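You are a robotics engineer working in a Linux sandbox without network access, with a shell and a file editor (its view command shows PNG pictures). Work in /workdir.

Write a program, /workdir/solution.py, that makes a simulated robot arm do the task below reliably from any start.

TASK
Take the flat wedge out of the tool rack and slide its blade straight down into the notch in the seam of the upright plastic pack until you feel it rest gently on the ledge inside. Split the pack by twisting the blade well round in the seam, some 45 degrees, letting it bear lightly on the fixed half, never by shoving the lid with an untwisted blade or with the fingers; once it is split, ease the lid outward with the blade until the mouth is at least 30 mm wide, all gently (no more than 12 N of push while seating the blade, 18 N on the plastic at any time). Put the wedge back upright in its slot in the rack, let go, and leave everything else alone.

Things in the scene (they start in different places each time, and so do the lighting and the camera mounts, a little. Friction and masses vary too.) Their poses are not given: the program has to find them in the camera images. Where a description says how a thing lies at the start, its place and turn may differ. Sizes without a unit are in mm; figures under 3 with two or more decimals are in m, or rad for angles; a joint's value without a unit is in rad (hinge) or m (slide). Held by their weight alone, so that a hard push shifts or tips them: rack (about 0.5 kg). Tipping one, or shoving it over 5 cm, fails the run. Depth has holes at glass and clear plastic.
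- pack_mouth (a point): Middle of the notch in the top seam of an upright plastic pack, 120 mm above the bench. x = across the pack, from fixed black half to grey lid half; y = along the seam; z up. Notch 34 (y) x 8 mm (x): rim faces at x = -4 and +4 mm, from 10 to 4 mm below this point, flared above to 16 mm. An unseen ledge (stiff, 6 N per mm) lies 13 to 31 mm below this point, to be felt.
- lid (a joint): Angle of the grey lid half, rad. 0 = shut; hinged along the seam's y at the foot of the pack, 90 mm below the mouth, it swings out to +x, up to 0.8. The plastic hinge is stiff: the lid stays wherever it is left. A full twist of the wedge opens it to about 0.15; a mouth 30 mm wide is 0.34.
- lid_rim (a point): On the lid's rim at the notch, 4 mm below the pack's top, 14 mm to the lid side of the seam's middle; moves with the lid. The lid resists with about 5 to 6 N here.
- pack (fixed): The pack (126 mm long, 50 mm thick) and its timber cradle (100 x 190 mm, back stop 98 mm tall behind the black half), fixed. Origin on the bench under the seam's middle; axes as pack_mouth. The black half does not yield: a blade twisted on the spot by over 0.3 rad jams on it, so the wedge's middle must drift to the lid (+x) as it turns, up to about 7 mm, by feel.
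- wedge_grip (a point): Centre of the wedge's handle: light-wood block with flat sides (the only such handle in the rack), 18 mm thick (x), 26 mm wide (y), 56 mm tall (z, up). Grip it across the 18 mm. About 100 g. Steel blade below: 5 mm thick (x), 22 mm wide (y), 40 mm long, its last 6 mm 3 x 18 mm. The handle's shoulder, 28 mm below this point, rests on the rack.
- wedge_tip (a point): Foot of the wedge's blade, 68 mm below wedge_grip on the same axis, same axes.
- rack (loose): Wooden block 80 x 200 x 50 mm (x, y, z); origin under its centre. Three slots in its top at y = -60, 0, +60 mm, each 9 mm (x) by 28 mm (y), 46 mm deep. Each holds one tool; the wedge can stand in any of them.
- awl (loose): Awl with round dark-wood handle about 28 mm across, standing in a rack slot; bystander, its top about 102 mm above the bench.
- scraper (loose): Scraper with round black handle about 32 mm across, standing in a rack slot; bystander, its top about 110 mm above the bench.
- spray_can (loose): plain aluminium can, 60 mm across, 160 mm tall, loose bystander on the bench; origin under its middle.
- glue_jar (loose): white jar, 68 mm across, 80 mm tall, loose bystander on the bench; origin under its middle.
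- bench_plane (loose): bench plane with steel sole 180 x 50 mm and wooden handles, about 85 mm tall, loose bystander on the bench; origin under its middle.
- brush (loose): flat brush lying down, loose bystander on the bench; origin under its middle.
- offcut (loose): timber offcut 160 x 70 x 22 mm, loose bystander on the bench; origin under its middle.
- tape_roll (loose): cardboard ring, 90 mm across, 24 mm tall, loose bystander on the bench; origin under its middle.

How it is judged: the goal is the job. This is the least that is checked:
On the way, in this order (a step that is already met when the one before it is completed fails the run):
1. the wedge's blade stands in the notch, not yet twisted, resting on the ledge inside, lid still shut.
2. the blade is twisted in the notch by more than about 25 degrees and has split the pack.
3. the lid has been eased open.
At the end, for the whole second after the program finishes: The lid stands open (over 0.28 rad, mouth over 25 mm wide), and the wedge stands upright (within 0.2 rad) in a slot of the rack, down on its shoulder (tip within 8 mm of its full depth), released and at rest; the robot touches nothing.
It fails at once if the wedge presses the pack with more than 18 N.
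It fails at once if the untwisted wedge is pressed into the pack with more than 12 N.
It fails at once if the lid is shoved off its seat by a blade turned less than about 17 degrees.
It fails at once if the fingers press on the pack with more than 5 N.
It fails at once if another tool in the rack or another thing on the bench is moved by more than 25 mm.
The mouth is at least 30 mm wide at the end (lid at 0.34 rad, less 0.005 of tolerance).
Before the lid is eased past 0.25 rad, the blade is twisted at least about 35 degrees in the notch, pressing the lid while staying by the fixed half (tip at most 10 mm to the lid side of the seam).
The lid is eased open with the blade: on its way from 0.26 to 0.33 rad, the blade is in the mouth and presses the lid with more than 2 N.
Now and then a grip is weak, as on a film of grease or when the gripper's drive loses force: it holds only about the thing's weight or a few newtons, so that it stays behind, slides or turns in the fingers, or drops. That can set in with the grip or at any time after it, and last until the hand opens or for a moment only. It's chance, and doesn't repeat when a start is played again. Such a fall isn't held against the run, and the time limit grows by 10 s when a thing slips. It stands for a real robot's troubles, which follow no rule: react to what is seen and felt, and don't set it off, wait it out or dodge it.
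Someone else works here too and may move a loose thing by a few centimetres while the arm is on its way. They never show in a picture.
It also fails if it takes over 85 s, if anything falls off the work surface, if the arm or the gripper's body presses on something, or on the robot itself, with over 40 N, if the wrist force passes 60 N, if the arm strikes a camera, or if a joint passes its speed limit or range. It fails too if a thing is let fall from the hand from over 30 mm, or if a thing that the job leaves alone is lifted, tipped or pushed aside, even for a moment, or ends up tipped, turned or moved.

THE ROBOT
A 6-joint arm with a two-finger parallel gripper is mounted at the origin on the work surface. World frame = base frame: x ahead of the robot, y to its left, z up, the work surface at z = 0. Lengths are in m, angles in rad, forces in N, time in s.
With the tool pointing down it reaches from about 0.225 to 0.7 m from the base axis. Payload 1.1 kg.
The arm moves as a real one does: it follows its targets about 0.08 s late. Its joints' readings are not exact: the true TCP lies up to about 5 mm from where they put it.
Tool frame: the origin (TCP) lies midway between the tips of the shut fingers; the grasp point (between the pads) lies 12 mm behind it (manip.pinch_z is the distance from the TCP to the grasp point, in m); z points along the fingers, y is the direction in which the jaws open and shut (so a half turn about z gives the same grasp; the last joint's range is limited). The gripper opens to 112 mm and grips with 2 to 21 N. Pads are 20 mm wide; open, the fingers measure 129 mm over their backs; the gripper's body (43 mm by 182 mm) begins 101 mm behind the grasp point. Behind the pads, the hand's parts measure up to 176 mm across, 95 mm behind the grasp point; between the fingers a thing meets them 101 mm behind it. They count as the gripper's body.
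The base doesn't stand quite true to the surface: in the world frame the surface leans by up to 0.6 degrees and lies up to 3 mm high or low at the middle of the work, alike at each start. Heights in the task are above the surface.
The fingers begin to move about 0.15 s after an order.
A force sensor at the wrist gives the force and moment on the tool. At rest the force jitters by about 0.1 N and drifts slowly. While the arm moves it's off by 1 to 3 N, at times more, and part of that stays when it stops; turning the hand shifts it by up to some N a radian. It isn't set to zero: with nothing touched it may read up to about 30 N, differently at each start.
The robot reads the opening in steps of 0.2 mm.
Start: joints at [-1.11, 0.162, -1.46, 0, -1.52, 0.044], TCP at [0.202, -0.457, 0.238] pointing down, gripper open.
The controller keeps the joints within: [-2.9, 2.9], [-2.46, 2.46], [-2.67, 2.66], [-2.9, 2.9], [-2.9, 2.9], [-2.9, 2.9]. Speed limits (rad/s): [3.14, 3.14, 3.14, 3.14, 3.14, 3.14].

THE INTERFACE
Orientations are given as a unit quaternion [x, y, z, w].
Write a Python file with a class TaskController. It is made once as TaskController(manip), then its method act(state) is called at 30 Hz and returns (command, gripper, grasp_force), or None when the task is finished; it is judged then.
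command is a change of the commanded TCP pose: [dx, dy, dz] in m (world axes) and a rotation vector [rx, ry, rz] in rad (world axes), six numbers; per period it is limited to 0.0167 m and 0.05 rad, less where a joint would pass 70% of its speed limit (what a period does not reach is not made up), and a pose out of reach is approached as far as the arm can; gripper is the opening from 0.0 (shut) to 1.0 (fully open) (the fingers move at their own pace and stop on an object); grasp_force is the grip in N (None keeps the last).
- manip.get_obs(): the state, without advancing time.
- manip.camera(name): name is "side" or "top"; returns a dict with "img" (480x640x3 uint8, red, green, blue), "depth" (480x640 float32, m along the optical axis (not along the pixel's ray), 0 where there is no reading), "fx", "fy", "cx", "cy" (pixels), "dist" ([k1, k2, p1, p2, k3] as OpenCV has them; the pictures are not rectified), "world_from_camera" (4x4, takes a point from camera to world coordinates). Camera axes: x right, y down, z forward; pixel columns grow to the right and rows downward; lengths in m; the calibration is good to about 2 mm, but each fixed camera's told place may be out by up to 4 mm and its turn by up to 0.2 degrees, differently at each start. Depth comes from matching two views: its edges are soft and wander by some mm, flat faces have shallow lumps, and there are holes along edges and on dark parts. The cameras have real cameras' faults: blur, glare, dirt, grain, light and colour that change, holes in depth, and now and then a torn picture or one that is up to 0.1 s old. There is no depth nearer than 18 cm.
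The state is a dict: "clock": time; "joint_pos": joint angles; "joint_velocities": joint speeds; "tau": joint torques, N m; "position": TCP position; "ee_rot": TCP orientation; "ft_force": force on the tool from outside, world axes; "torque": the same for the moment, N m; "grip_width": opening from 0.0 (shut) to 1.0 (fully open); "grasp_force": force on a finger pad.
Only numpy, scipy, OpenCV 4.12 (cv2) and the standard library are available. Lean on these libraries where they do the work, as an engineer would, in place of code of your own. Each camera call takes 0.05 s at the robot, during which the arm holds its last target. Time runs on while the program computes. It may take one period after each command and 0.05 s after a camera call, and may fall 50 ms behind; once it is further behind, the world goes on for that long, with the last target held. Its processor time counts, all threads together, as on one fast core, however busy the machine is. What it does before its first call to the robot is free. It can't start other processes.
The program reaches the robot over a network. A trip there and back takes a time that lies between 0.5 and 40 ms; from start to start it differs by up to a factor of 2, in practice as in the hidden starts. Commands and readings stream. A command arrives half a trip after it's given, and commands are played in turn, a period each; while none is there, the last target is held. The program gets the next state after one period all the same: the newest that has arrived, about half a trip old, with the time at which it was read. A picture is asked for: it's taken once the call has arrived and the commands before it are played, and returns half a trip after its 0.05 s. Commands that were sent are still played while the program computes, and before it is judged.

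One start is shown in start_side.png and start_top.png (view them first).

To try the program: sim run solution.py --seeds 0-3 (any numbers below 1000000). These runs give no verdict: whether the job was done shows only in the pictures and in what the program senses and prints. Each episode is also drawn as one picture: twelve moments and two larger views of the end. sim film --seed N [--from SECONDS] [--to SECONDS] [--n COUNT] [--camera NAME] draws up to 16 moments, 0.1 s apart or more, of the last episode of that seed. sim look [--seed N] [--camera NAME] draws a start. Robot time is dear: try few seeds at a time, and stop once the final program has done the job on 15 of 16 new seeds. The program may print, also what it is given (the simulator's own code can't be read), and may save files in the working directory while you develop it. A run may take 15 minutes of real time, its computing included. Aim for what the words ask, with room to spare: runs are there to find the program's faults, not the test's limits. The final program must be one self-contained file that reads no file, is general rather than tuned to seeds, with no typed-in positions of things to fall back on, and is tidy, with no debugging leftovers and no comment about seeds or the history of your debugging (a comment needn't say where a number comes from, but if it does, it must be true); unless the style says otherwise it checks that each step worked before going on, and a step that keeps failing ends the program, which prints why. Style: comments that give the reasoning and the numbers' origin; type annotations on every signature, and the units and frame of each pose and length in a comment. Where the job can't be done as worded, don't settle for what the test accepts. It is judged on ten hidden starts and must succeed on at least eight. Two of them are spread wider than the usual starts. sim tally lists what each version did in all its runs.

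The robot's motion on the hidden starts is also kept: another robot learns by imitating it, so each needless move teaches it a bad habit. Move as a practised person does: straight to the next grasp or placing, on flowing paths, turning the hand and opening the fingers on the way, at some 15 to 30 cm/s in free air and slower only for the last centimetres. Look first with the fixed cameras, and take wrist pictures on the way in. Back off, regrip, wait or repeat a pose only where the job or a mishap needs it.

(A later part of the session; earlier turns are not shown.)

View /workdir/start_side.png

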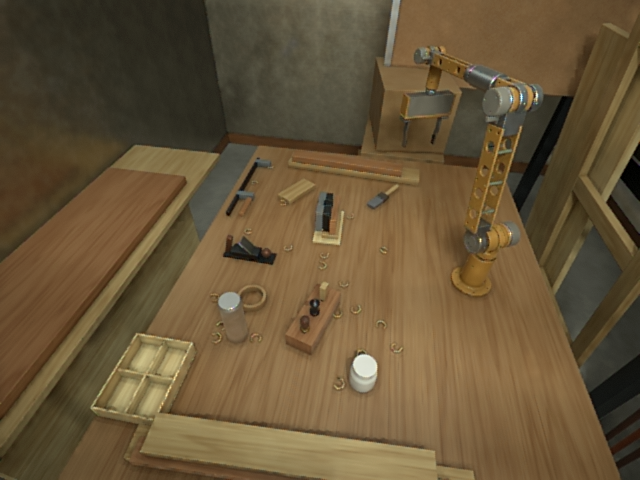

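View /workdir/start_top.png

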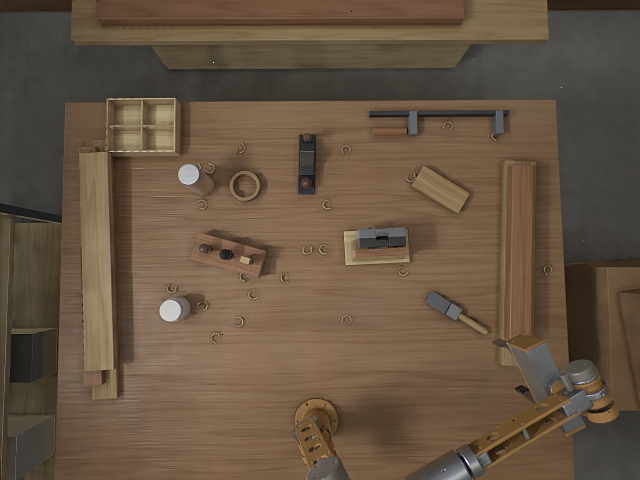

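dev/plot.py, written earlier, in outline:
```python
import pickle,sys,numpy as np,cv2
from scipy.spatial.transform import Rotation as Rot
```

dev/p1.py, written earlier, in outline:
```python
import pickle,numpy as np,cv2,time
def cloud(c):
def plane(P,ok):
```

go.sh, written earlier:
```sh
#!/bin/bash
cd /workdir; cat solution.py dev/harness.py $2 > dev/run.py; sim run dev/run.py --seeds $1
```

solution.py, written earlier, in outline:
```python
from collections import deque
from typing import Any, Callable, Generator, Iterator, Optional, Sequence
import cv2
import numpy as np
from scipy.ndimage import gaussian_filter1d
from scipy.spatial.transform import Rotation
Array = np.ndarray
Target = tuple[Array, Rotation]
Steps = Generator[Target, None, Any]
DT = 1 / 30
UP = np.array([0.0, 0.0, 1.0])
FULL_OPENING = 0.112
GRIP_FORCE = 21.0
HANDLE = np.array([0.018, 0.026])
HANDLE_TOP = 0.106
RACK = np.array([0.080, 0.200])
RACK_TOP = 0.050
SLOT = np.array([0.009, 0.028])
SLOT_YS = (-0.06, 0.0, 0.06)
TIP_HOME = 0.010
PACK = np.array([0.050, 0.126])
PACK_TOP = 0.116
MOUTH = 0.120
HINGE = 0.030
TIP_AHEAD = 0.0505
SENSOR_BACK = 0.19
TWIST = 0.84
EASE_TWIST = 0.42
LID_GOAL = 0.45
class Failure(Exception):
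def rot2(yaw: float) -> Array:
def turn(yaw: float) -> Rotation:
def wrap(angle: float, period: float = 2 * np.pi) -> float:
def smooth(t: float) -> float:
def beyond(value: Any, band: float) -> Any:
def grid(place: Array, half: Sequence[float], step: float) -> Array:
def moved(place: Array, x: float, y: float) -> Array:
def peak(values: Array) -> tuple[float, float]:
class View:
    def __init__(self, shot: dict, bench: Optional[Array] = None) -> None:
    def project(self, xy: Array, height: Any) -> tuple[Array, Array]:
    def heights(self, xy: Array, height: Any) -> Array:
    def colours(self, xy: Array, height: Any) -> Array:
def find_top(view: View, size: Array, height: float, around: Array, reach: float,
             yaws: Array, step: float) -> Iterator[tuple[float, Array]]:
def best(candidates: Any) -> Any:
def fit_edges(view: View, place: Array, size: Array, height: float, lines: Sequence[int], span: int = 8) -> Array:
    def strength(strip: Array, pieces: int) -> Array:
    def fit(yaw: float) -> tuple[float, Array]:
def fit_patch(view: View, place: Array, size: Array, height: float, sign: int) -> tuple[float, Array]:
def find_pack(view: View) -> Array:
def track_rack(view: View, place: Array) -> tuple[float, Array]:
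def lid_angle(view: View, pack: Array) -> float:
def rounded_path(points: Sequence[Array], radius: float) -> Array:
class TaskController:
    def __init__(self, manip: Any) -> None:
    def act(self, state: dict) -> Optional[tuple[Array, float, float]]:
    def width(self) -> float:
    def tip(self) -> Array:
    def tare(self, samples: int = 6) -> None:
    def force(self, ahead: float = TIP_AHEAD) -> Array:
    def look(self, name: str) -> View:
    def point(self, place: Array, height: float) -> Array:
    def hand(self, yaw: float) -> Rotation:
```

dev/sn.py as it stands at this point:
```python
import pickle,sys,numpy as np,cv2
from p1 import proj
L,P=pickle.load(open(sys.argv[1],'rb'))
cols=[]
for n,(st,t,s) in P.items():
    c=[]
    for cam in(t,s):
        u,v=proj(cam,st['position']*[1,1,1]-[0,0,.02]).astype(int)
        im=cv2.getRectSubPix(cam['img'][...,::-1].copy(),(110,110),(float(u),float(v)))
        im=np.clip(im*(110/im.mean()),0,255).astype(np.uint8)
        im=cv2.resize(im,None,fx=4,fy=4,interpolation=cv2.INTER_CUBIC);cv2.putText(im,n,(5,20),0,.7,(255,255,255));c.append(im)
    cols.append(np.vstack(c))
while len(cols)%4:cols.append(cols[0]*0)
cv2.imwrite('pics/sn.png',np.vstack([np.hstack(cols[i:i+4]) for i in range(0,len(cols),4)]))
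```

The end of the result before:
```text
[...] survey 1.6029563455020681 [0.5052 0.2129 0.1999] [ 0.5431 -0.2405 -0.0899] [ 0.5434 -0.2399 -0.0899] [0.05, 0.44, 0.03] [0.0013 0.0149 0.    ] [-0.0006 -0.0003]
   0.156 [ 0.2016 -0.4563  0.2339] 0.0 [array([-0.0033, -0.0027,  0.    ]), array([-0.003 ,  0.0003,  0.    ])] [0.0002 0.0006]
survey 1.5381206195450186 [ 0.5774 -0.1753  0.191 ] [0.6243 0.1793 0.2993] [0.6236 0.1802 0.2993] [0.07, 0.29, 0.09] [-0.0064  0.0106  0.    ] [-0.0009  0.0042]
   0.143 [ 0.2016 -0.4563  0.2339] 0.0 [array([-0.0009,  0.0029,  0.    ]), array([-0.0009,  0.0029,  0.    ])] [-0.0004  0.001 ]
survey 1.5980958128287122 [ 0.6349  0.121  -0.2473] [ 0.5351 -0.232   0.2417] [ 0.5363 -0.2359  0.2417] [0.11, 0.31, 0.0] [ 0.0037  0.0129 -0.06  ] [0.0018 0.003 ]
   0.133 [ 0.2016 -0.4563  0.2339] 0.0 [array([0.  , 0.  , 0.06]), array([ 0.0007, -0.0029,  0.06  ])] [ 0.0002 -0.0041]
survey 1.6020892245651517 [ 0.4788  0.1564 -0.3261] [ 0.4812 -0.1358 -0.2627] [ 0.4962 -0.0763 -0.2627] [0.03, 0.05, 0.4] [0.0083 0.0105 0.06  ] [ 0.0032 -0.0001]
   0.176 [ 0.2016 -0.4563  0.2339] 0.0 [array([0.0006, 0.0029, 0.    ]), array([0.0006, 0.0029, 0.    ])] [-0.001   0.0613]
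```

```bash
cd /workdir; dev/go.sh 0-2
```

```text
seed 0: ran (22.03 s)
  peaks (forces smoothed over 0.04 s; joint_speed as a share of its limit): {'wrist_N': 6.98, 'joint_speed': 0.38}
  printed:
    survey 1.5587552409879968 [ 0.6398  0.102  -0.3397] [ 0.4854 -0.244   0.1603] [ 0.4763 -0.1843  0.1603] [0.1, 0.01, 0.38] [-0.0014  0.0089  0.    ] [-0.0014  0.0012]
    rack 1.3184133777601377 [-0.001   0.0059  0.    ]
    bias [ 0.0007 -0.0013  0.0045]
    drift 0.003126166543554273 0.01802236559139785
    landed True 0.023356903022403883 [ 0.0016 -0.0003 -0.0242]
    seated 0.023724411648655422 [-0.9535 -0.0694  4.8067]
    eased [0. 0. 0.] [ 0.022  -0.0007 -0.007 ] [-7.0227  1.0138 -1.2559]
    slot 1.623619242903073 0.5698238260325406 [-0.0005  0.003   0.    ] [-0.0024  0.0004]
    lid 0.3893218094368159
    rack 1.4681794182258778 [-0.001   0.0059  0.    ]
    home True 0.0003987063822921688 [ 0.      0.     -0.0004]
    log 1 end 20.6
seed 1: ran (23.12 s, 0.06 s of it while the program computed)
  peaks (forces smoothed over 0.04 s; joint_speed as a share of its limit): {'wrist_N': 7.21, 'joint_speed': 0.41}
  printed:
    survey 1.5282568382170578 [ 0.5728 -0.2495  0.3195] [ 0.5811  0.115  -0.0562] [ 0.5804  0.1151 -0.0562] [0.07, 0.49, 0.05] [-0.0002 -0.003   0.    ] [-0.    -0.005]
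    rack 1.3420637022137576 [0. 0. 0.]
    bias [ 0.001  -0.0013  0.0044]
    drift 0.00291133902668427 0.01802236559139785
    landed True 0.026073738433027502 [ 0.      0.     -0.0267]
    seated 0.026176051566239547 [0.0324 0.1939 3.442 ]
    eased [0. 0. 0.] [ 0.0174  0.015  -0.0055] [-6.4766 -2.8299 -1.3312]
    slot 1.63949519064666 0.7953087322000618 [-0.006   0.0003  0.    ] [-0.0029 -0.0001]
    lid 0.37745980839221455
    rack 1.4567737728416876 [-0.003   0.0002  0.    ]
    home True 0.0019054919801722095 [0.     0.     0.0011]
    log 2 end 21.7
seed 2: ran (20.33 s)
  peaks (forces smoothed over 0.04 s; joint_speed as a share of its limit): {'wrist_N': 7.49, 'joint_speed': 0.38}
  printed:
    survey 1.534360493464964 [ 0.4988  0.1384 -0.2836] [ 0.5953 -0.1765 -0.3143] [ 0.5776 -0.2322 -0.3143] [0.43, 0.06, 0.09] [0.0009 0.0123 0.    ] [-0.0003  0.0016]
    rack 1.3055124060852257 [-0.0021  0.0037  0.06  ]
    bias [ 0.0008 -0.0011  0.0044]
    drift 0.0016199182267277973 0.01802236559139785
    landed True 0.028058663467340927 [ 0.      0.     -0.0288]
    seated 0.02823129176488022 [-0.1485  0.1176  3.8486]
    eased [0. 0. 0.] [ 0.0229  0.0024 -0.004 ] [-6.8569  2.2362 -1.3627]
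    slot 1.6503870511848808 0.585417704762528 [-0.0029  0.0009  0.    ] [-0.0039 -0.0015]
    lid 0.3852235840740987
    rack 1.288099050313005 [-0.0048  0.0047  0.    ]
    home True 0.0341750357225773 [0.     0.     0.0334]
    Stopped: missed slot.
    log 0 end 18.9
seed 0 drawn, picture: /workdir/pics/film_16_0.png
seed 1 drawn, picture: /workdir/pics/film_16_1.png
seed 2 drawn, picture: /workdir/pics/film_16_2.png
3 run
```

```bash
cd /workdir; cat > dev/pl.py <<'E'
from plot import *
L=pickle.load(open(f'data/r{sys.argv[1]}.pkl','rb'))[0]
if len(sys.argv)>2:L=[l for l in L if float(sys.argv[2])<=l['clock']<=float(sys.argv[3])]
A=lambda k:np.array([l[k] for l in L])
er=(Rot.from_quat(A('ee_rot'))*Rot.from_quat(A('cq')).inv()).as_rotvec()
Z=A('zero');Z[np.all(Z==0,1)]=np.r_[A('ft_force')[0],A('torque')[0]]
M=A('torque')-Z[:,3:];P=A('position')
sp=np.r_[0,np.linalg.norm(np.diff(P,axis=0),axis=1)/np.maximum(np.diff(A('clock')),1e-3)]
plot([('F',A('ft_force')-Z[:,:3]),('Flat from M, Mz*20',np.c_[-M[:,1]/.24,M[:,0]/.24,M[:,2]*20]),('z',P[:,2]*1e3),('speed',sp),('pos-cmd',np.clip((P-A('cp'))*1e3,-10,10)),('rot err',np.clip(er,-.03,.03)),('width,gf',np.c_[np.clip(A('grip_width')*112,0,30),A('grasp_force')])],A('clock'),A('tag'),'pics/plot%s.png'%sys.argv[1],h=150)
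E
python3 dev/pl.py 0; python3 dev/pl.py 1
cat > dev/sn.py <<'E'
import pickle,sys,numpy as np,cv2
from p1 import proj
rows=[]
for r in sys.argv[1:]:
  L,P=pickle.load(open(f'data/r{r}.pkl','rb'));c=[]
  for n,st,cam in P[2:]:
    u,v=proj(cam,st['position']-[0,0,.03]).astype(int)
    im=cv2.getRectSubPix(cam['img'][...,::-1].copy(),(90,90),(float(u),float(v)))
    im=np.clip(im*(110/im.mean()),0,255).astype(np.uint8)
    im=cv2.resize(im,None,fx=4,fy=4,interpolation=cv2.INTER_CUBIC);cv2.putText(im,'%s %s %.1f'%(r,n,st['clock']),(5,20),0,.6,(255,255,255));c.append(im)
  while len(c)%6:c.append(c[0]*0)
  rows+=[np.hstack(c[i:i+6]) for i in range(0,len(c),6)]
cv2.imwrite('pics/sn.png',np.vstack(rows))
E
python3 dev/sn.py 0 1 2
```

View /workdir/pics/plot0.png

View /workdir/pics/plot1.png

View /workdir/pics/sn.png

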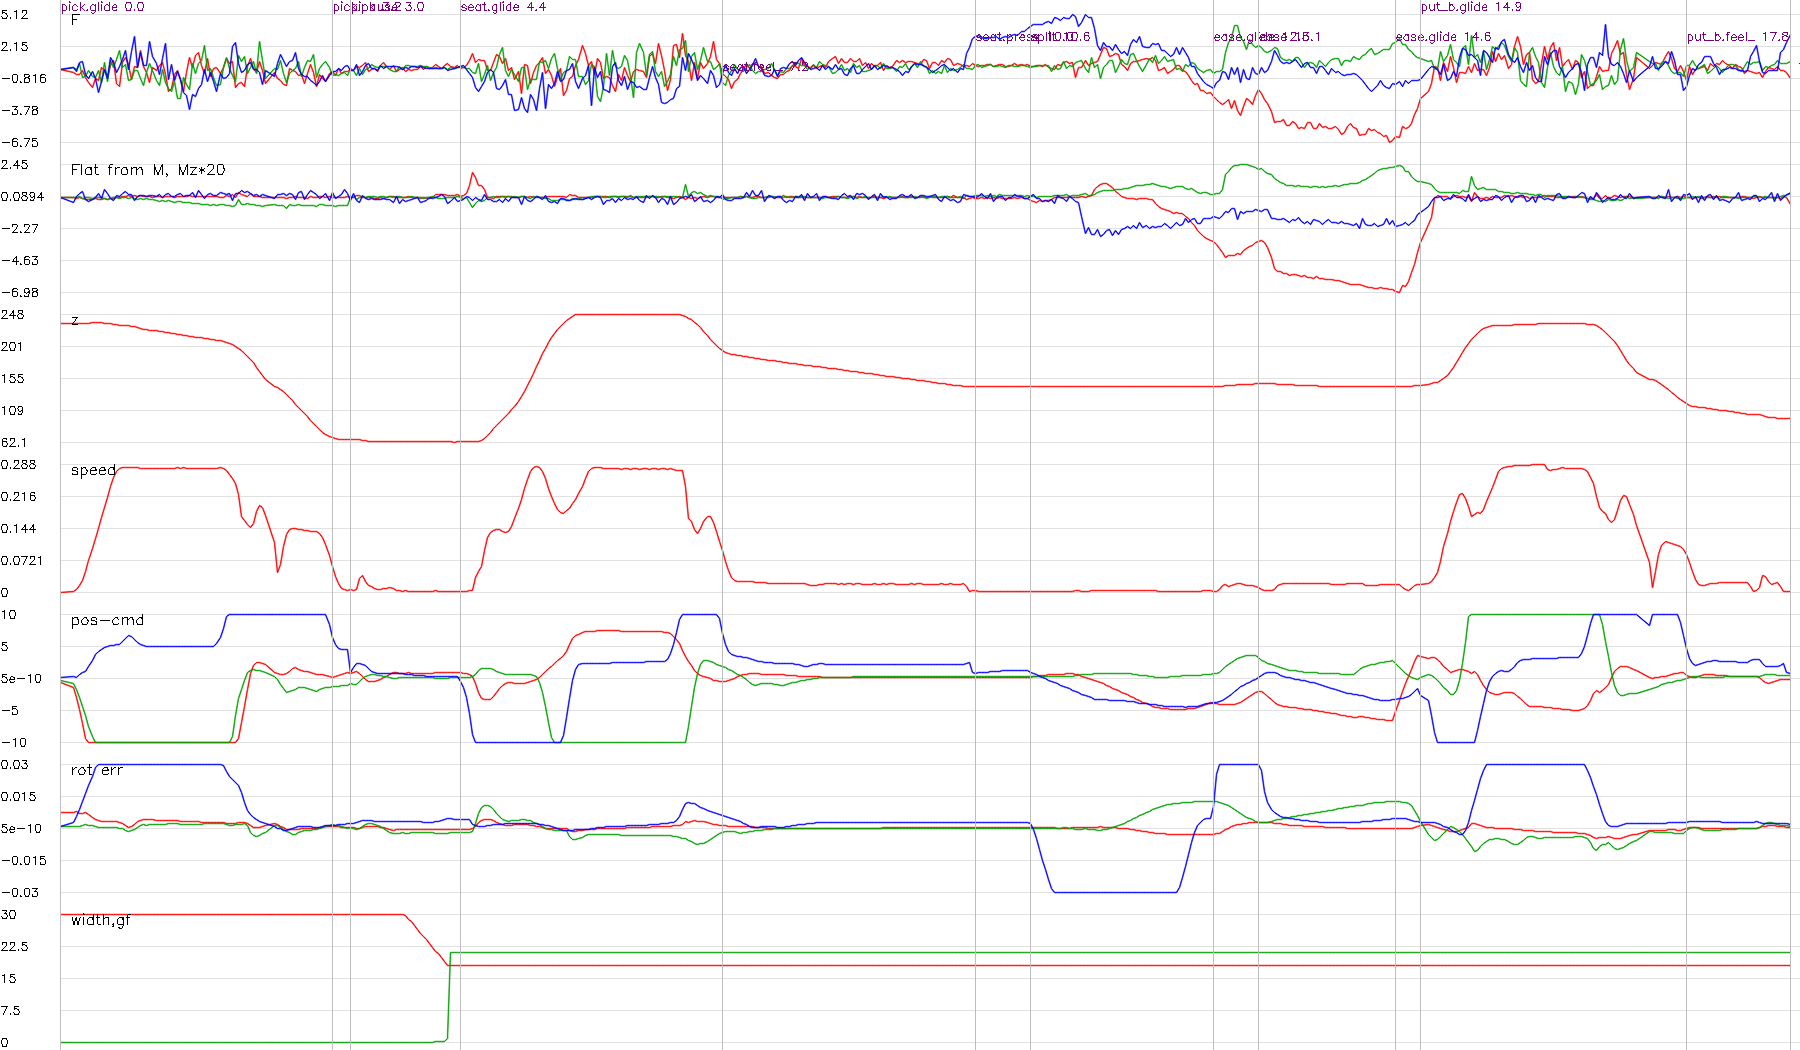

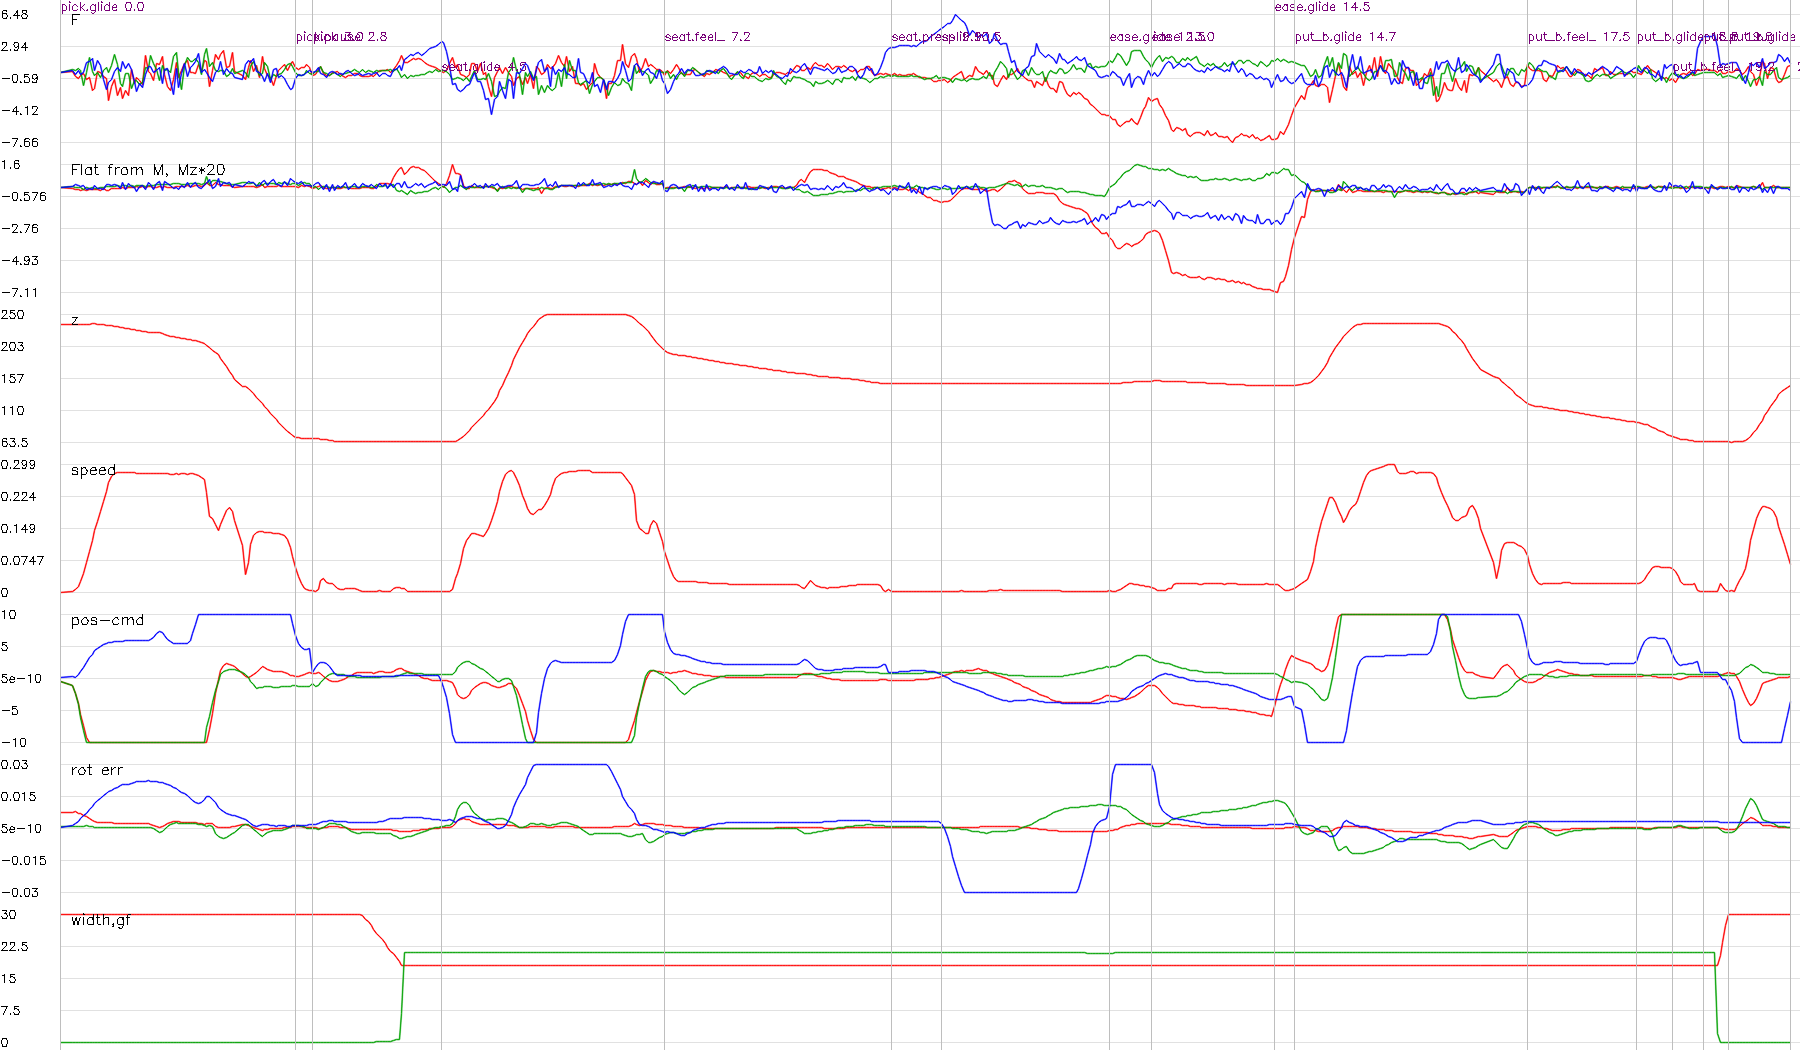

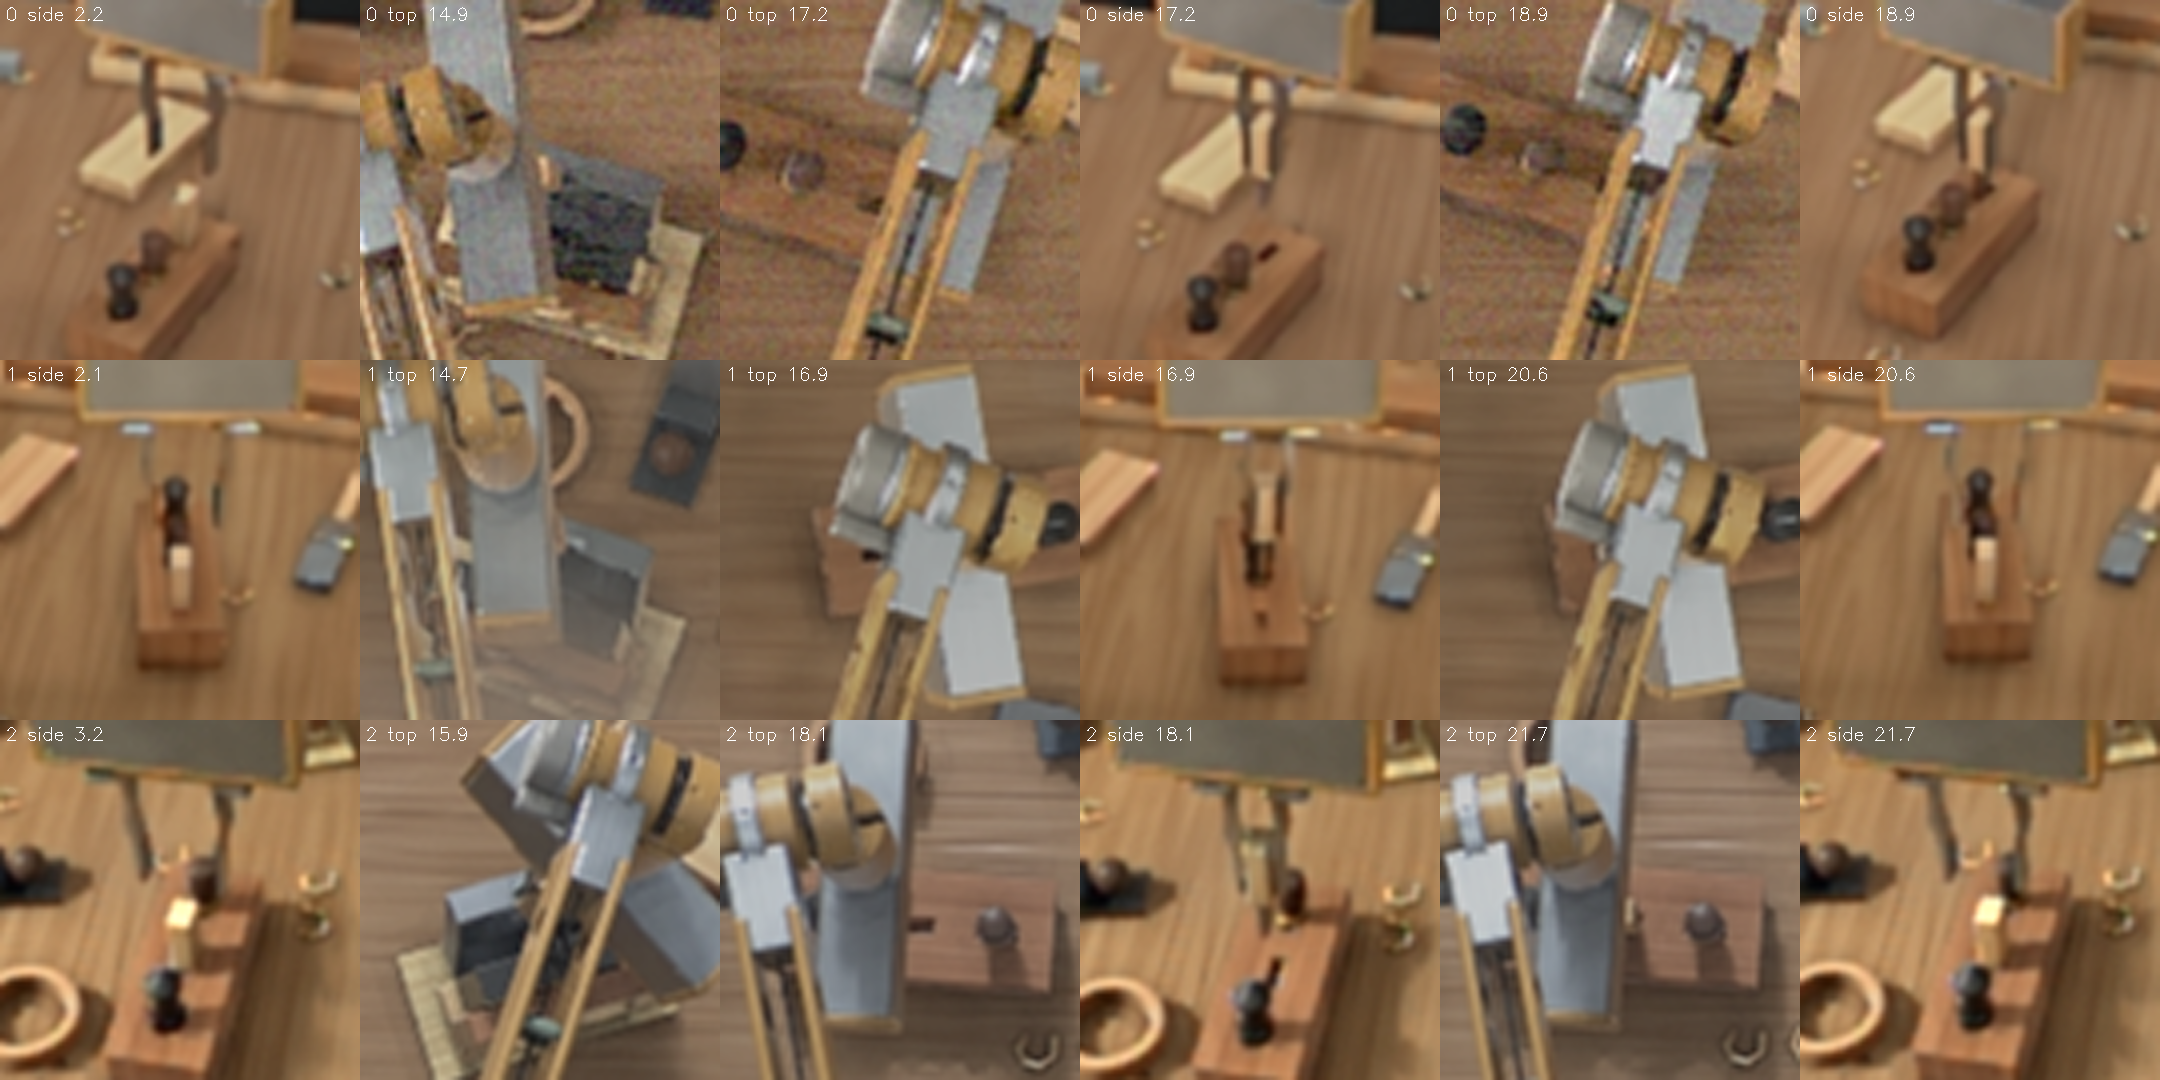

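```bash
cd /workdir; cat > dev/a1.py <<'E'
import sys,pickle;sys.path.insert(0,'/workdir')
import numpy as np,cv2;np.set_printoptions(suppress=True,precision=4,linewidth=220)
import solution as S
rows=[]
for r in sys.argv[1:]:
    L,P=pickle.load(open(f'data/r{r}.pkl','rb'))
    v0=S.View(P[0][2]);s0=S.View(P[1][2]);pack=S.find_pack(v0)
    rack=S.best(S.find_top(v0,S.RACK,.05,np.array([.45,0]),.48,np.radians(np.arange(-90,90,7.5)),.004))[1];rack=S.fit_edges(v0,rack,S.RACK,.05,(-40,40))
    v=S.View([p for p in P if p[0]=='top'][1][2],v0.bench);r2=S.fit_edges(v,rack,S.RACK,.05,(-40,40))
    ps=S.fit_edges(s0,pack,S.PACK,.116,(-25,0,25),14)
    ve=S.View(P[-2][2],v0.bench);se=S.View(P[-1][2],s0.bench);a=S.lid_angle(ve,pack)
    print(r,S.rot2(-rack[2])@(r2-rack)[:2],r2[2]-rack[2],a,S.lid_angle(se,ps))
    row=[]
    for vv,pp in((ve,pack),(se,ps)):
        c=vv.project(S.moved(pp,.015,0)[None,:2],.09)[0][0];k=7
        im=cv2.getRectSubPix(vv.image[...,::-1].copy(),(80,80),tuple(map(float,c)));im=np.clip(im*(110/im.mean()),0,255).astype(np.uint8);im=cv2.resize(im,None,fx=k,fy=k,interpolation=cv2.INTER_CUBIC)
        for ph in(a,):
            q=np.array([(x*np.cos(ph)+.086*np.sin(ph),y,.03+.086*np.cos(ph)-x*np.sin(ph)) for x,y in((0,-.063),(0,.063),(.025,.063),(.025,-.063))])
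            uv=(vv.project(q[:,:2]@S.rot2(pp[2]).T+pp[:2],q[:,2])[0]-c+40)*k
            cv2.polylines(im,[uv.astype(np.int32)],1,(0,0,255))
        row.append(im)
    rows.append(np.vstack(row))
cv2.imwrite('pics/o.png',np.hstack(rows))
E
python3 dev/a1.py 0 1 2
```

View /workdir/pics/o.png

```text
0 [-0.0026  0.0001] -0.019917830340321574 0.40100677696480796 0.4322588198821148
1 [-0.0012  0.0003] 0.015500355282490802 0.3896122543293785 0.3940880677967663
2 [-0.0037 -0.0001] -0.0032483303544628486 0.39446481487177404 0.3520509919775082
```

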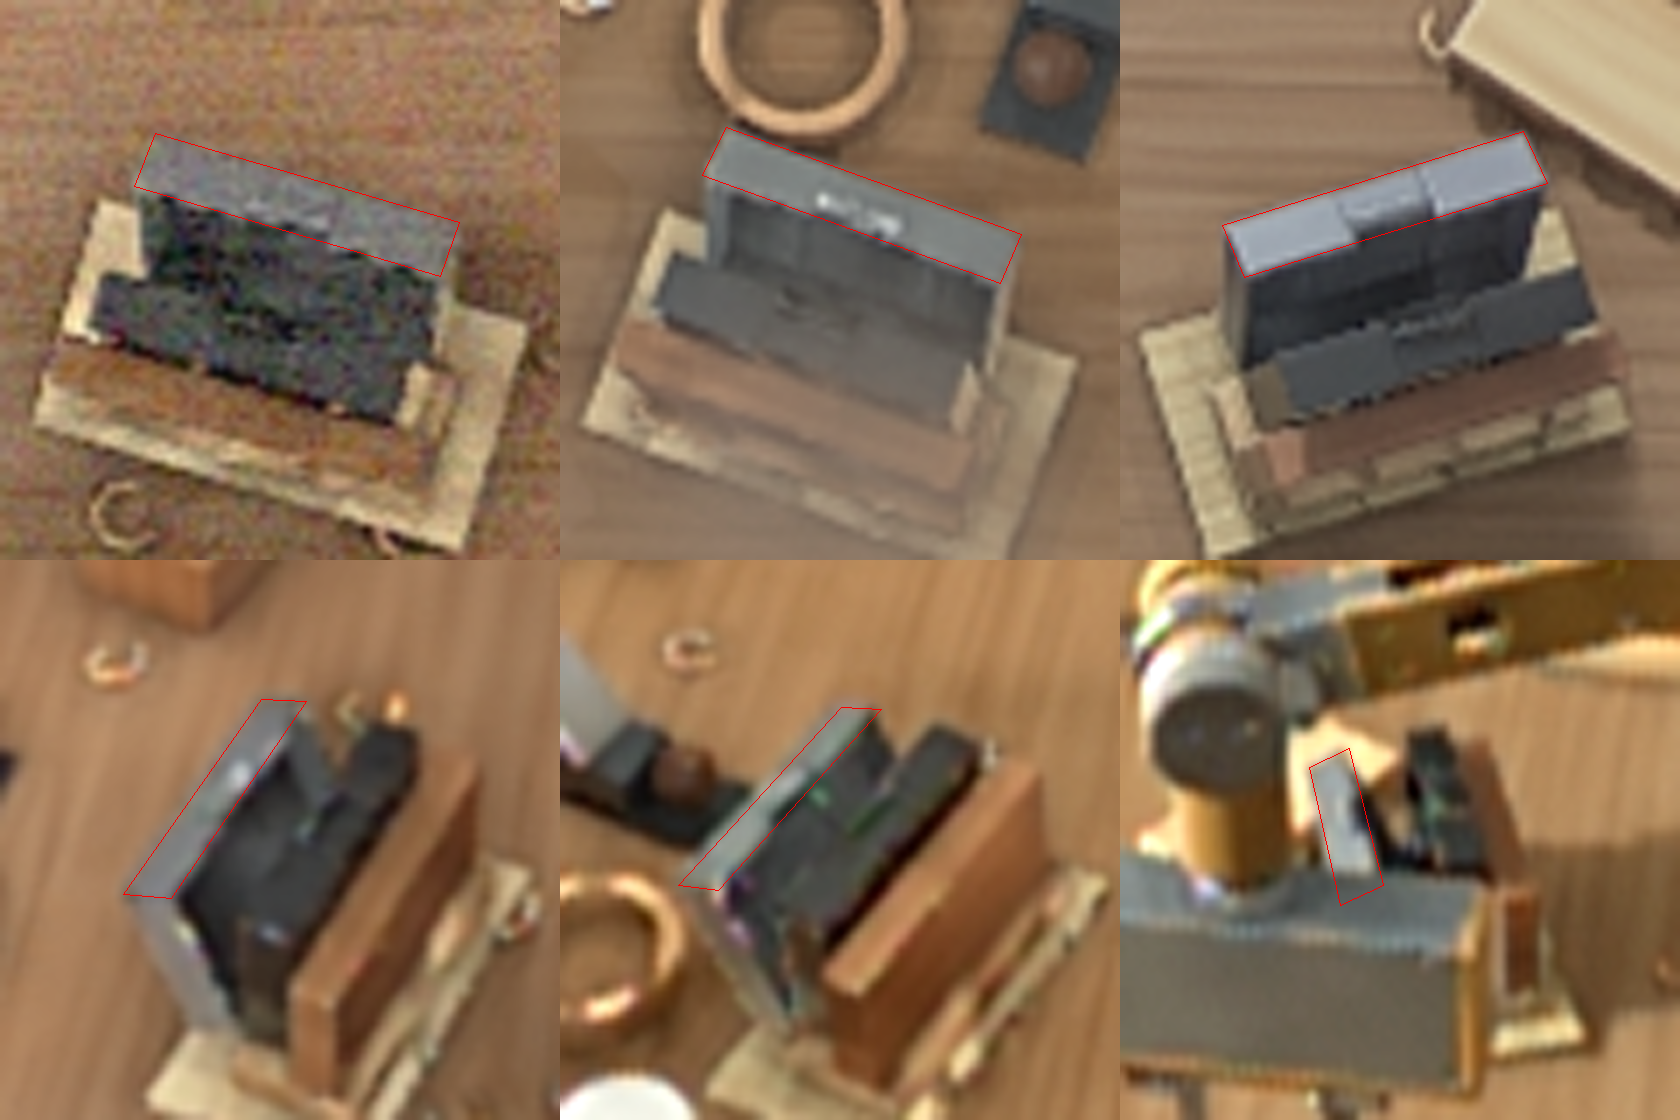

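```bash
cd /workdir; cat > dev/a2.py <<'E'
import pickle,sys,numpy as np
np.set_printoptions(suppress=True,linewidth=200,precision=2,floatmode='fixed')
L=pickle.load(open(f'data/r{sys.argv[1]}.pkl','rb'))[0];p0=None
for l in L:
    t=l['clock']
    if float(sys.argv[2])<t<float(sys.argv[3]):
        if p0 is None:p0=l['position']
        M=l['torque']-l['zero'][3:]
        print('%.2f'%t,l['tag'],(l['cp']-p0)*1e3,(l['position']-p0)*1e3,l['ft_force']-l['zero'][:3],np.array([-M[1]/.2,M[0]/.2,M[2]]),'%.1f %.1f'%(l['grip_width']*112,l['grasp_force']))
E
python3 dev/a2.py 1 3.3 5.2; echo; python3 dev/a2.py 2 4.6 6.1
```

```text
3.31 pick [ 0.56 -0.60 -0.47] [0.00 0.00 0.00] [ 0.09 -0.16 -0.25] [-0.06 -0.01  0.01] 37.1 0.0
3.34 pick [ 0.56 -0.60 -0.47] [ 0.10 -0.13 -0.05] [-0.19 -0.38 -0.15] [-0.04 -0.03 -0.00] 36.5 0.0
3.38 pick [ 0.56 -0.60 -0.47] [ 0.31 -0.11 -0.06] [-0.38 -0.15 -0.16] [0.03 0.06 0.01] 35.6 0.0
3.41 pick [ 0.56 -0.60 -0.47] [ 0.54 -0.17 -0.05] [-0.53 -0.07  0.13] [ 0.01 -0.02  0.02] 34.7 0.0
3.44 pick [ 0.56 -0.60 -0.47] [ 0.77 -0.31 -0.06] [-0.27  0.04  0.18] [-0.02  0.01 -0.01] 33.8 0.0
3.48 pick [ 0.56 -0.60 -0.47] [ 1.02 -0.41 -0.08] [-0.26  0.12 -0.11] [-0.05  0.07  0.00] 33.0 0.0
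3.51 pick [ 0.56 -0.60 -0.47] [ 1.30 -0.44 -0.11] [-0.05  0.34 -0.32] [-0.06  0.05  0.01] 32.3 0.0
3.54 pick [ 0.56 -0.60 -0.47] [ 1.43 -0.53 -0.11] [-0.11  0.10 -0.18] [-0.04  0.04  0.00] 31.4 0.0
3.58 pick [ 0.56 -0.60 -0.47] [ 1.36 -0.51 -0.15] [-0.33  0.05 -0.10] [-0.07  0.02  0.00] 30.6 0.0
3.61 pick [ 0.56 -0.60 -0.47] [ 1.34 -0.47 -0.18] [-0.37  0.34 -0.28] [-0.02  0.07  0.01] 29.7 0.0
3.64 pick [ 0.56 -0.60 -0.47] [ 1.34 -0.51 -0.20] [-0.39  0.02 -0.25] [-0.04  0.08  0.01] 28.8 0.0
3.67 pick [ 0.56 -0.60 -0.47] [ 1.36 -0.49 -0.22] [-0.37  0.23 -0.15] [-0.03  0.04  0.00] 28.1 0.0
3.71 pick [ 0.56 -0.60 -0.47] [ 1.35 -0.49 -0.24] [-0.32  0.10 -0.19] [-0.06 -0.03  0.01] 27.3 0.0
3.74 pick [ 0.56 -0.60 -0.47] [ 1.34 -0.51 -0.26] [-0.40  0.01 -0.08] [-0.05  0.04  0.00] 26.4 0.0
3.77 pick [ 0.56 -0.60 -0.47] [ 1.40 -0.47 -0.27] [-0.11  0.26  0.04] [ 0.12  0.23 -0.00] 25.5 0.1
3.81 pick [ 0.57 -0.60 -0.47] [ 1.52 -0.45 -0.25] [ 0.22  0.16 -0.41] [0.35 0.08 0.01] 24.6 0.1
3.84 pick [ 0.59 -0.60 -0.47] [ 1.53 -0.42 -0.25] [ 0.23  0.22 -0.13] [0.31 0.11 0.00] 24.0 0.1
3.88 pick [ 0.61 -0.59 -0.47] [ 1.52 -0.41 -0.27] [ 0.28  0.21 -0.15] [0.32 0.15 0.01] 23.1 0.1
3.91 pick [ 0.63 -0.59 -0.47] [ 1.54 -0.42 -0.25] [ 0.35  0.25 -0.32] [ 0.36  0.02 -0.00] 22.2 0.2
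3.94 pick [ 0.65 -0.59 -0.47] [ 1.53 -0.40 -0.27] [-0.00  0.37 -0.46] [0.23 0.14 0.02] 21.3 0.1
3.98 pick [ 0.69 -0.58 -0.47] [ 1.79 -0.37 -0.19] [0.37 0.13 0.31] [ 0.80  0.22 -0.00] 20.7 0.4
4.01 pick [ 0.81 -0.56 -0.47] [ 2.12 -0.26 -0.13] [0.84 0.41 0.39] [ 1.23 -0.22  0.01] 19.8 0.5
4.04 pick [ 0.97 -0.54 -0.47] [ 2.44 -0.11 -0.07] [ 1.36 -0.11  0.78] [ 1.59 -0.33  0.01] 18.9 0.7
4.08 pick [ 1.16 -0.51 -0.47] [ 2.61  0.08 -0.01] [ 1.85 -0.53  0.25] [ 1.63 -0.27  0.00] 18.0 6.8
4.11 pick [ 1.31 -0.48 -0.47] [ 2.51  0.30 -0.06] [ 1.16 -0.20  1.45] [ 1.10 -0.40  0.02] 18.0 20.9
4.14 pick [ 1.43 -0.46 -0.47] [ 2.50  0.32 -0.07] [ 1.10 -0.60  1.72] [ 1.28 -0.58  0.00] 18.0 20.9
4.17 pick [ 1.60 -0.43 -0.47] [ 2.49  0.32 -0.08] [ 1.38 -0.27  1.98] [ 1.67 -0.28  0.00] 18.0 20.9
4.21 pick [ 1.80 -0.40 -0.47] [ 2.50  0.32 -0.08] [ 1.52 -0.37  1.95] [ 1.74 -0.43  0.01] 18.0 20.9
4.24 pick [ 2.00 -0.37 -0.47] [ 2.50  0.32 -0.08] [ 1.47 -0.36  2.14] [ 1.67 -0.47  0.01] 18.0 20.9
4.28 pick [ 2.18 -0.34 -0.47] [ 2.50  0.32 -0.08] [ 1.55 -0.31  2.18] [ 1.60 -0.44  0.01] 18.0 20.9
4.31 pick [ 2.36 -0.31 -0.47] [ 2.51  0.32 -0.09] [ 1.41 -0.23  1.91] [ 1.50 -0.44  0.01] 18.0 20.9
4.34 pick [ 2.52 -0.28 -0.47] [ 2.52  0.32 -0.10] [ 1.11 -0.24  2.17] [ 1.39 -0.30  0.00] 18.0 20.9
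4.38 pick [ 2.66 -0.26 -0.47] [ 2.53  0.31 -0.10] [0.91 0.02 2.45] [ 1.13 -0.29  0.01] 18.0 20.9
4.41 pick [ 2.77 -0.24 -0.47] [ 2.54  0.31 -0.11] [0.77 0.15 2.70] [ 0.96 -0.26  0.01] 18.0 20.9
4.44 pick [ 2.86 -0.23 -0.47] [ 2.54  0.31 -0.12] [0.70 0.00 2.82] [ 0.75 -0.10  0.01] 18.0 20.9
4.47 pick [ 2.92 -0.22 -0.47] [ 2.55  0.31 -0.12] [0.55 0.34 2.87] [ 0.53 -0.04  0.02] 18.0 20.9
4.51 pick [ 2.95 -0.21 -0.47] [ 2.56  0.30 -0.13] [0.34 0.09 3.15] [ 0.35 -0.12  0.01] 18.0 20.9
4.54 seat.glide [ 2.97 -0.21  0.42] [ 2.57  0.30 -0.13] [0.13 0.29 3.41] [0.13 0.05 0.01] 18.0 20.9
4.58 seat.glide [ 2.98 -0.21  1.31] [ 2.57  0.30 -0.13] [0.04 0.26 3.34] [0.00 0.09 0.01] 18.0 20.9
4.61 seat.glide [ 3.01 -0.21  2.96] [ 2.57  0.30 -0.12] [0.26 0.12 2.38] [ 0.35 -0.06  0.01] 18.0 20.9
4.64 seat.glide [ 3.05 -0.20  5.47] [ 2.55  0.31 -0.10] [ 1.03 -0.25  0.82] [ 0.99 -0.42  0.02] 18.0 20.9
4.67 seat.glide [ 3.11 -0.19  8.75] [ 2.42  0.40 -0.04] [ 1.65 -0.70 -1.35] [ 1.84 -0.12 -0.01] 18.0 20.9
4.71 seat.glide [ 3.18 -0.18 12.54] [1.50 0.85 0.25] [ 0.53 -0.69 -1.18] [ 1.18  0.04 -0.00] 18.0 20.9
4.74 seat.glide [ 3.24 -0.17 16.40] [0.61 1.42 1.17] [ 0.86 -0.57 -1.91] [ 1.11  0.03 -0.01] 18.0 20.9
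4.78 seat.glide [ 3.31 -0.16 20.25] [0.22 1.90 3.33] [-0.21 -0.63 -2.05] [1.03 0.16 0.04] 18.0 20.9
4.81 seat.glide [ 3.38 -0.15 24.11] [0.21 2.28 6.67] [-0.27 -0.86 -1.91] [0.15 0.03 0.00] 18.0 20.9
4.84 seat.glide [ 3.44 -0.14 27.96] [ 0.38  2.51 10.64] [-0.51 -0.50 -1.44] [-0.04 -0.20  0.00] 18.0 20.9
4.88 seat.glide [ 3.51 -0.12 31.82] [ 0.96  2.44 14.93] [-0.19 -0.99 -1.32] [-0.09  0.08  0.00] 18.0 20.9
4.91 seat.glide [ 3.58 -0.11 35.68] [ 1.64  2.21 19.39] [ 1.05 -0.40 -0.76] [0.15 0.02 0.00] 18.0 20.9
4.94 seat.glide [ 3.64 -0.10 39.53] [ 2.14  1.97 23.90] [1.05 0.19 0.04] [0.04 0.00 0.01] 18.0 20.9
4.97 seat.glide [ 3.64 -0.10 43.77] [ 2.53  1.71 28.34] [ 0.15 -0.79 -0.96] [-0.01  0.07  0.00] 18.0 20.9
5.01 seat.glide [ 3.64 -0.10 48.78] [ 2.82  1.43 32.69] [ 1.04 -0.74 -0.95] [0.03 0.03 0.01] 18.0 20.9
5.04 seat.glide [ 3.64 -0.10 54.56] [ 2.97  1.15 37.03] [-0.22 -0.62 -1.93] [ 0.07 -0.00 -0.00] 18.0 20.9
5.08 seat.glide [ 3.64 -0.10 61.11] [ 2.92  0.87 41.55] [-0.03 -0.78 -3.00] [0.06 0.06 0.01] 18.0 20.9
5.11 seat.glide [ 3.64 -0.10 68.43] [ 2.74  0.57 46.51] [-1.52 -0.11 -2.84] [ 0.05  0.05 -0.00] 18.0 20.9
5.14 seat.glide [ 3.64 -0.10 76.53] [ 2.53  0.20 52.07] [-2.66 -0.97 -4.60] [-0.01  0.08  0.01] 18.0 20.9
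5.17 seat.glide [ 3.64 -0.10 85.40] [ 2.31 -0.23 58.33] [-0.57 -2.64 -3.00] [-0.07  0.01  0.01] 18.0 20.9

4.63 pick [ 0.03 -1.67 -0.44] [0.00 0.00 0.00] [ 0.46 -0.13 -0.05] [-0.03  0.04  0.00] 31.4 0.0
4.67 pick [ 0.03 -1.67 -0.44] [ 0.09 -0.16  0.00] [ 0.09 -0.51 -0.18] [ 0.05  0.01 -0.01] 30.6 0.0
4.70 pick [ 0.03 -1.67 -0.44] [ 0.16 -0.35  0.01] [ 0.09 -0.57 -0.24] [-0.03  0.03  0.01] 29.7 0.0
4.73 pick [ 0.03 -1.67 -0.44] [ 0.27 -0.55 -0.02] [-0.01 -0.02  0.43] [-0.05  0.10 -0.00] 28.8 0.1
4.77 pick [ 0.03 -1.67 -0.44] [ 0.60 -0.71 -0.07] [ 0.60  0.34 -0.02] [ 0.27  0.28 -0.01] 28.1 0.1
4.80 pick [ 0.04 -1.67 -0.44] [ 0.65 -0.92 -0.09] [0.46 0.24 0.30] [ 0.31  0.18 -0.01] 27.3 0.1
4.83 pick [ 0.05 -1.67 -0.44] [ 0.70 -1.07 -0.10] [0.56 0.15 0.18] [ 0.25  0.15 -0.02] 26.4 0.1
4.87 pick [ 0.07 -1.67 -0.44] [ 0.75 -1.20 -0.11] [ 0.80 -0.00  0.13] [0.40 0.06 0.01] 25.5 0.1
4.90 pick [ 0.10 -1.67 -0.44] [ 0.77 -1.35 -0.13] [ 0.52 -0.09  0.25] [ 0.38  0.07 -0.01] 24.6 0.1
4.93 pick [ 0.13 -1.68 -0.44] [ 0.80 -1.49 -0.14] [ 0.46 -0.11  0.18] [ 0.47  0.23 -0.01] 24.0 0.1
4.97 pick [ 0.20 -1.68 -0.44] [ 1.06 -1.62 -0.12] [ 0.76 -0.47  0.49] [ 0.92  0.31 -0.02] 23.1 0.5
5.00 pick [ 0.34 -1.69 -0.44] [ 1.40 -1.77 -0.08] [ 1.15 -0.34  0.84] [ 1.54  0.43 -0.02] 22.2 0.7
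5.03 pick [ 0.59 -1.70 -0.44] [ 1.70 -1.78  0.01] [ 2.12 -0.15  0.87] [ 2.44  0.29 -0.03] 21.3 1.1
5.07 pick [ 0.93 -1.72 -0.44] [ 1.92 -1.79  0.12] [ 2.64 -0.12  1.03] [ 2.90  0.28 -0.00] 20.7 1.3
5.10 pick [ 1.28 -1.74 -0.44] [ 1.90 -1.84  0.09] [2.47 0.19 0.93] [ 2.49  0.15 -0.01] 19.8 1.2
5.13 pick [ 1.60 -1.76 -0.44] [ 1.85 -1.88 -0.05] [2.75 0.06 1.29] [ 2.46  0.18 -0.02] 18.9 1.2
5.17 pick [ 1.92 -1.78 -0.44] [ 1.85 -1.92 -0.10] [ 2.08 -0.08  1.03] [ 2.48  0.17 -0.03] 18.0 4.5
5.20 pick [ 2.21 -1.79 -0.44] [ 1.80 -1.93 -0.12] [1.88 0.05 1.66] [ 2.05  0.18 -0.03] 18.0 20.9
5.23 pick [ 2.44 -1.81 -0.44] [ 1.82 -1.93 -0.13] [1.73 0.34 1.86] [ 1.69  0.20 -0.02] 18.0 20.9
5.27 pick [ 2.63 -1.82 -0.44] [ 1.84 -1.93 -0.13] [1.35 0.08 1.97] [ 1.37  0.08 -0.03] 18.0 20.9
5.30 pick [ 2.77 -1.83 -0.44] [ 1.86 -1.93 -0.14] [ 0.94 -0.26  2.43] [ 1.06  0.08 -0.02] 18.0 20.9
5.33 pick [ 2.87 -1.83 -0.44] [ 1.88 -1.93 -0.14] [ 0.46 -0.12  2.56] [ 0.69  0.01 -0.02] 18.0 20.9
5.37 pick [ 2.93 -1.83 -0.44] [ 1.90 -1.92 -0.15] [ 0.33 -0.25  2.94] [ 0.58 -0.01 -0.02] 18.0 20.9
5.40 pick [ 2.96 -1.84 -0.44] [ 1.92 -1.92 -0.15] [ 0.01 -0.44  2.97] [ 0.21 -0.08 -0.02] 18.0 20.9
5.43 seat.glide [ 2.96 -1.84  0.45] [ 1.93 -1.91 -0.15] [ 0.04 -0.38  3.12] [ 0.10 -0.15 -0.00] 18.0 20.9
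5.47 seat.glide [ 2.96 -1.84  1.33] [ 1.94 -1.91 -0.15] [-0.19 -0.28  3.14] [ 0.04 -0.15 -0.02] 18.0 20.9
5.50 seat.glide [ 2.96 -1.84  2.98] [ 1.95 -1.91 -0.14] [-0.07 -0.51  2.31] [ 0.06 -0.23  0.00] 18.0 20.9
5.53 seat.glide [ 2.96 -1.84  5.49] [ 1.95 -1.90 -0.12] [ 0.57 -0.34  1.23] [ 0.57 -0.16 -0.01] 18.0 20.9
5.57 seat.glide [ 2.95 -1.84  8.77] [ 1.94 -1.90 -0.08] [ 1.77  0.02 -0.82] [ 1.66 -0.07 -0.02] 18.0 20.9
5.60 seat.glide [ 2.95 -1.84 12.56] [ 1.87 -1.93  0.24] [ 2.22  0.30 -2.53] [ 2.71 -0.06 -0.03] 18.0 20.9
5.63 seat.glide [ 2.95 -1.84 16.41] [ 1.43 -2.07  1.36] [ 2.37  0.48 -2.06] [ 2.34 -0.15 -0.02] 18.0 20.9
5.67 seat.glide [ 2.95 -1.84 20.27] [ 0.82 -2.16  3.37] [ 1.85 -0.82 -2.70] [ 1.96 -0.13 -0.03] 18.0 20.9
5.70 seat.glide [ 2.94 -1.84 24.13] [ 0.42 -2.22  6.41] [ 0.53 -0.60 -3.01] [ 1.54 -0.12 -0.01] 18.0 20.9
5.73 seat.glide [ 2.94 -1.83 27.99] [ 0.43 -2.23 10.26] [ 0.35  1.01 -1.95] [ 1.13 -0.02 -0.01] 18.0 20.9
5.77 seat.glide [ 2.94 -1.83 31.85] [ 0.45 -2.17 14.53] [ 0.50  0.31 -1.76] [ 0.55 -0.08 -0.02] 18.0 20.9
5.80 seat.glide [ 2.94 -1.83 35.70] [ 0.48 -2.05 18.90] [ 0.39 -0.03 -1.58] [ 0.11 -0.01 -0.01] 18.0 20.9
5.83 seat.glide [ 2.94 -1.83 39.56] [ 0.61 -1.99 23.27] [ 0.16 -0.23 -1.11] [-0.10  0.03 -0.01] 18.0 20.9
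5.87 seat.glide [ 2.94 -1.83 43.77] [ 0.94 -1.95 27.65] [ 0.43 -0.31 -1.15] [-0.03 -0.03 -0.01] 18.0 20.9
5.90 seat.glide [ 2.94 -1.83 48.74] [ 1.26 -1.87 32.05] [-0.83  0.40 -1.60] [-0.03 -0.02  0.00] 18.0 20.9
5.93 seat.glide [ 2.94 -1.83 54.46] [ 1.48 -1.78 36.48] [ 0.12 -0.08 -1.68] [ 0.01  0.14 -0.01] 18.0 20.9
5.97 seat.glide [ 2.94 -1.83 60.94] [ 1.59 -1.79 41.07] [-1.48 -0.67 -2.32] [-0.03  0.01 -0.01] 18.0 20.9
6.00 seat.glide [ 2.94 -1.83 68.19] [ 1.58 -1.79 46.07] [-1.20 -1.68 -0.95] [ 0.00 -0.08 -0.02] 18.0 20.9
6.03 seat.glide [ 2.94 -1.83 76.20] [ 1.55 -1.77 51.65] [-0.02 -1.39 -0.39] [ 0.02 -0.03  0.00] 18.0 20.9
6.07 seat.glide [ 2.94 -1.83 84.98] [ 1.52 -1.78 57.90] [ 0.84 -1.61  0.20] [-0.00  0.06  0.00] 18.0 20.9
```

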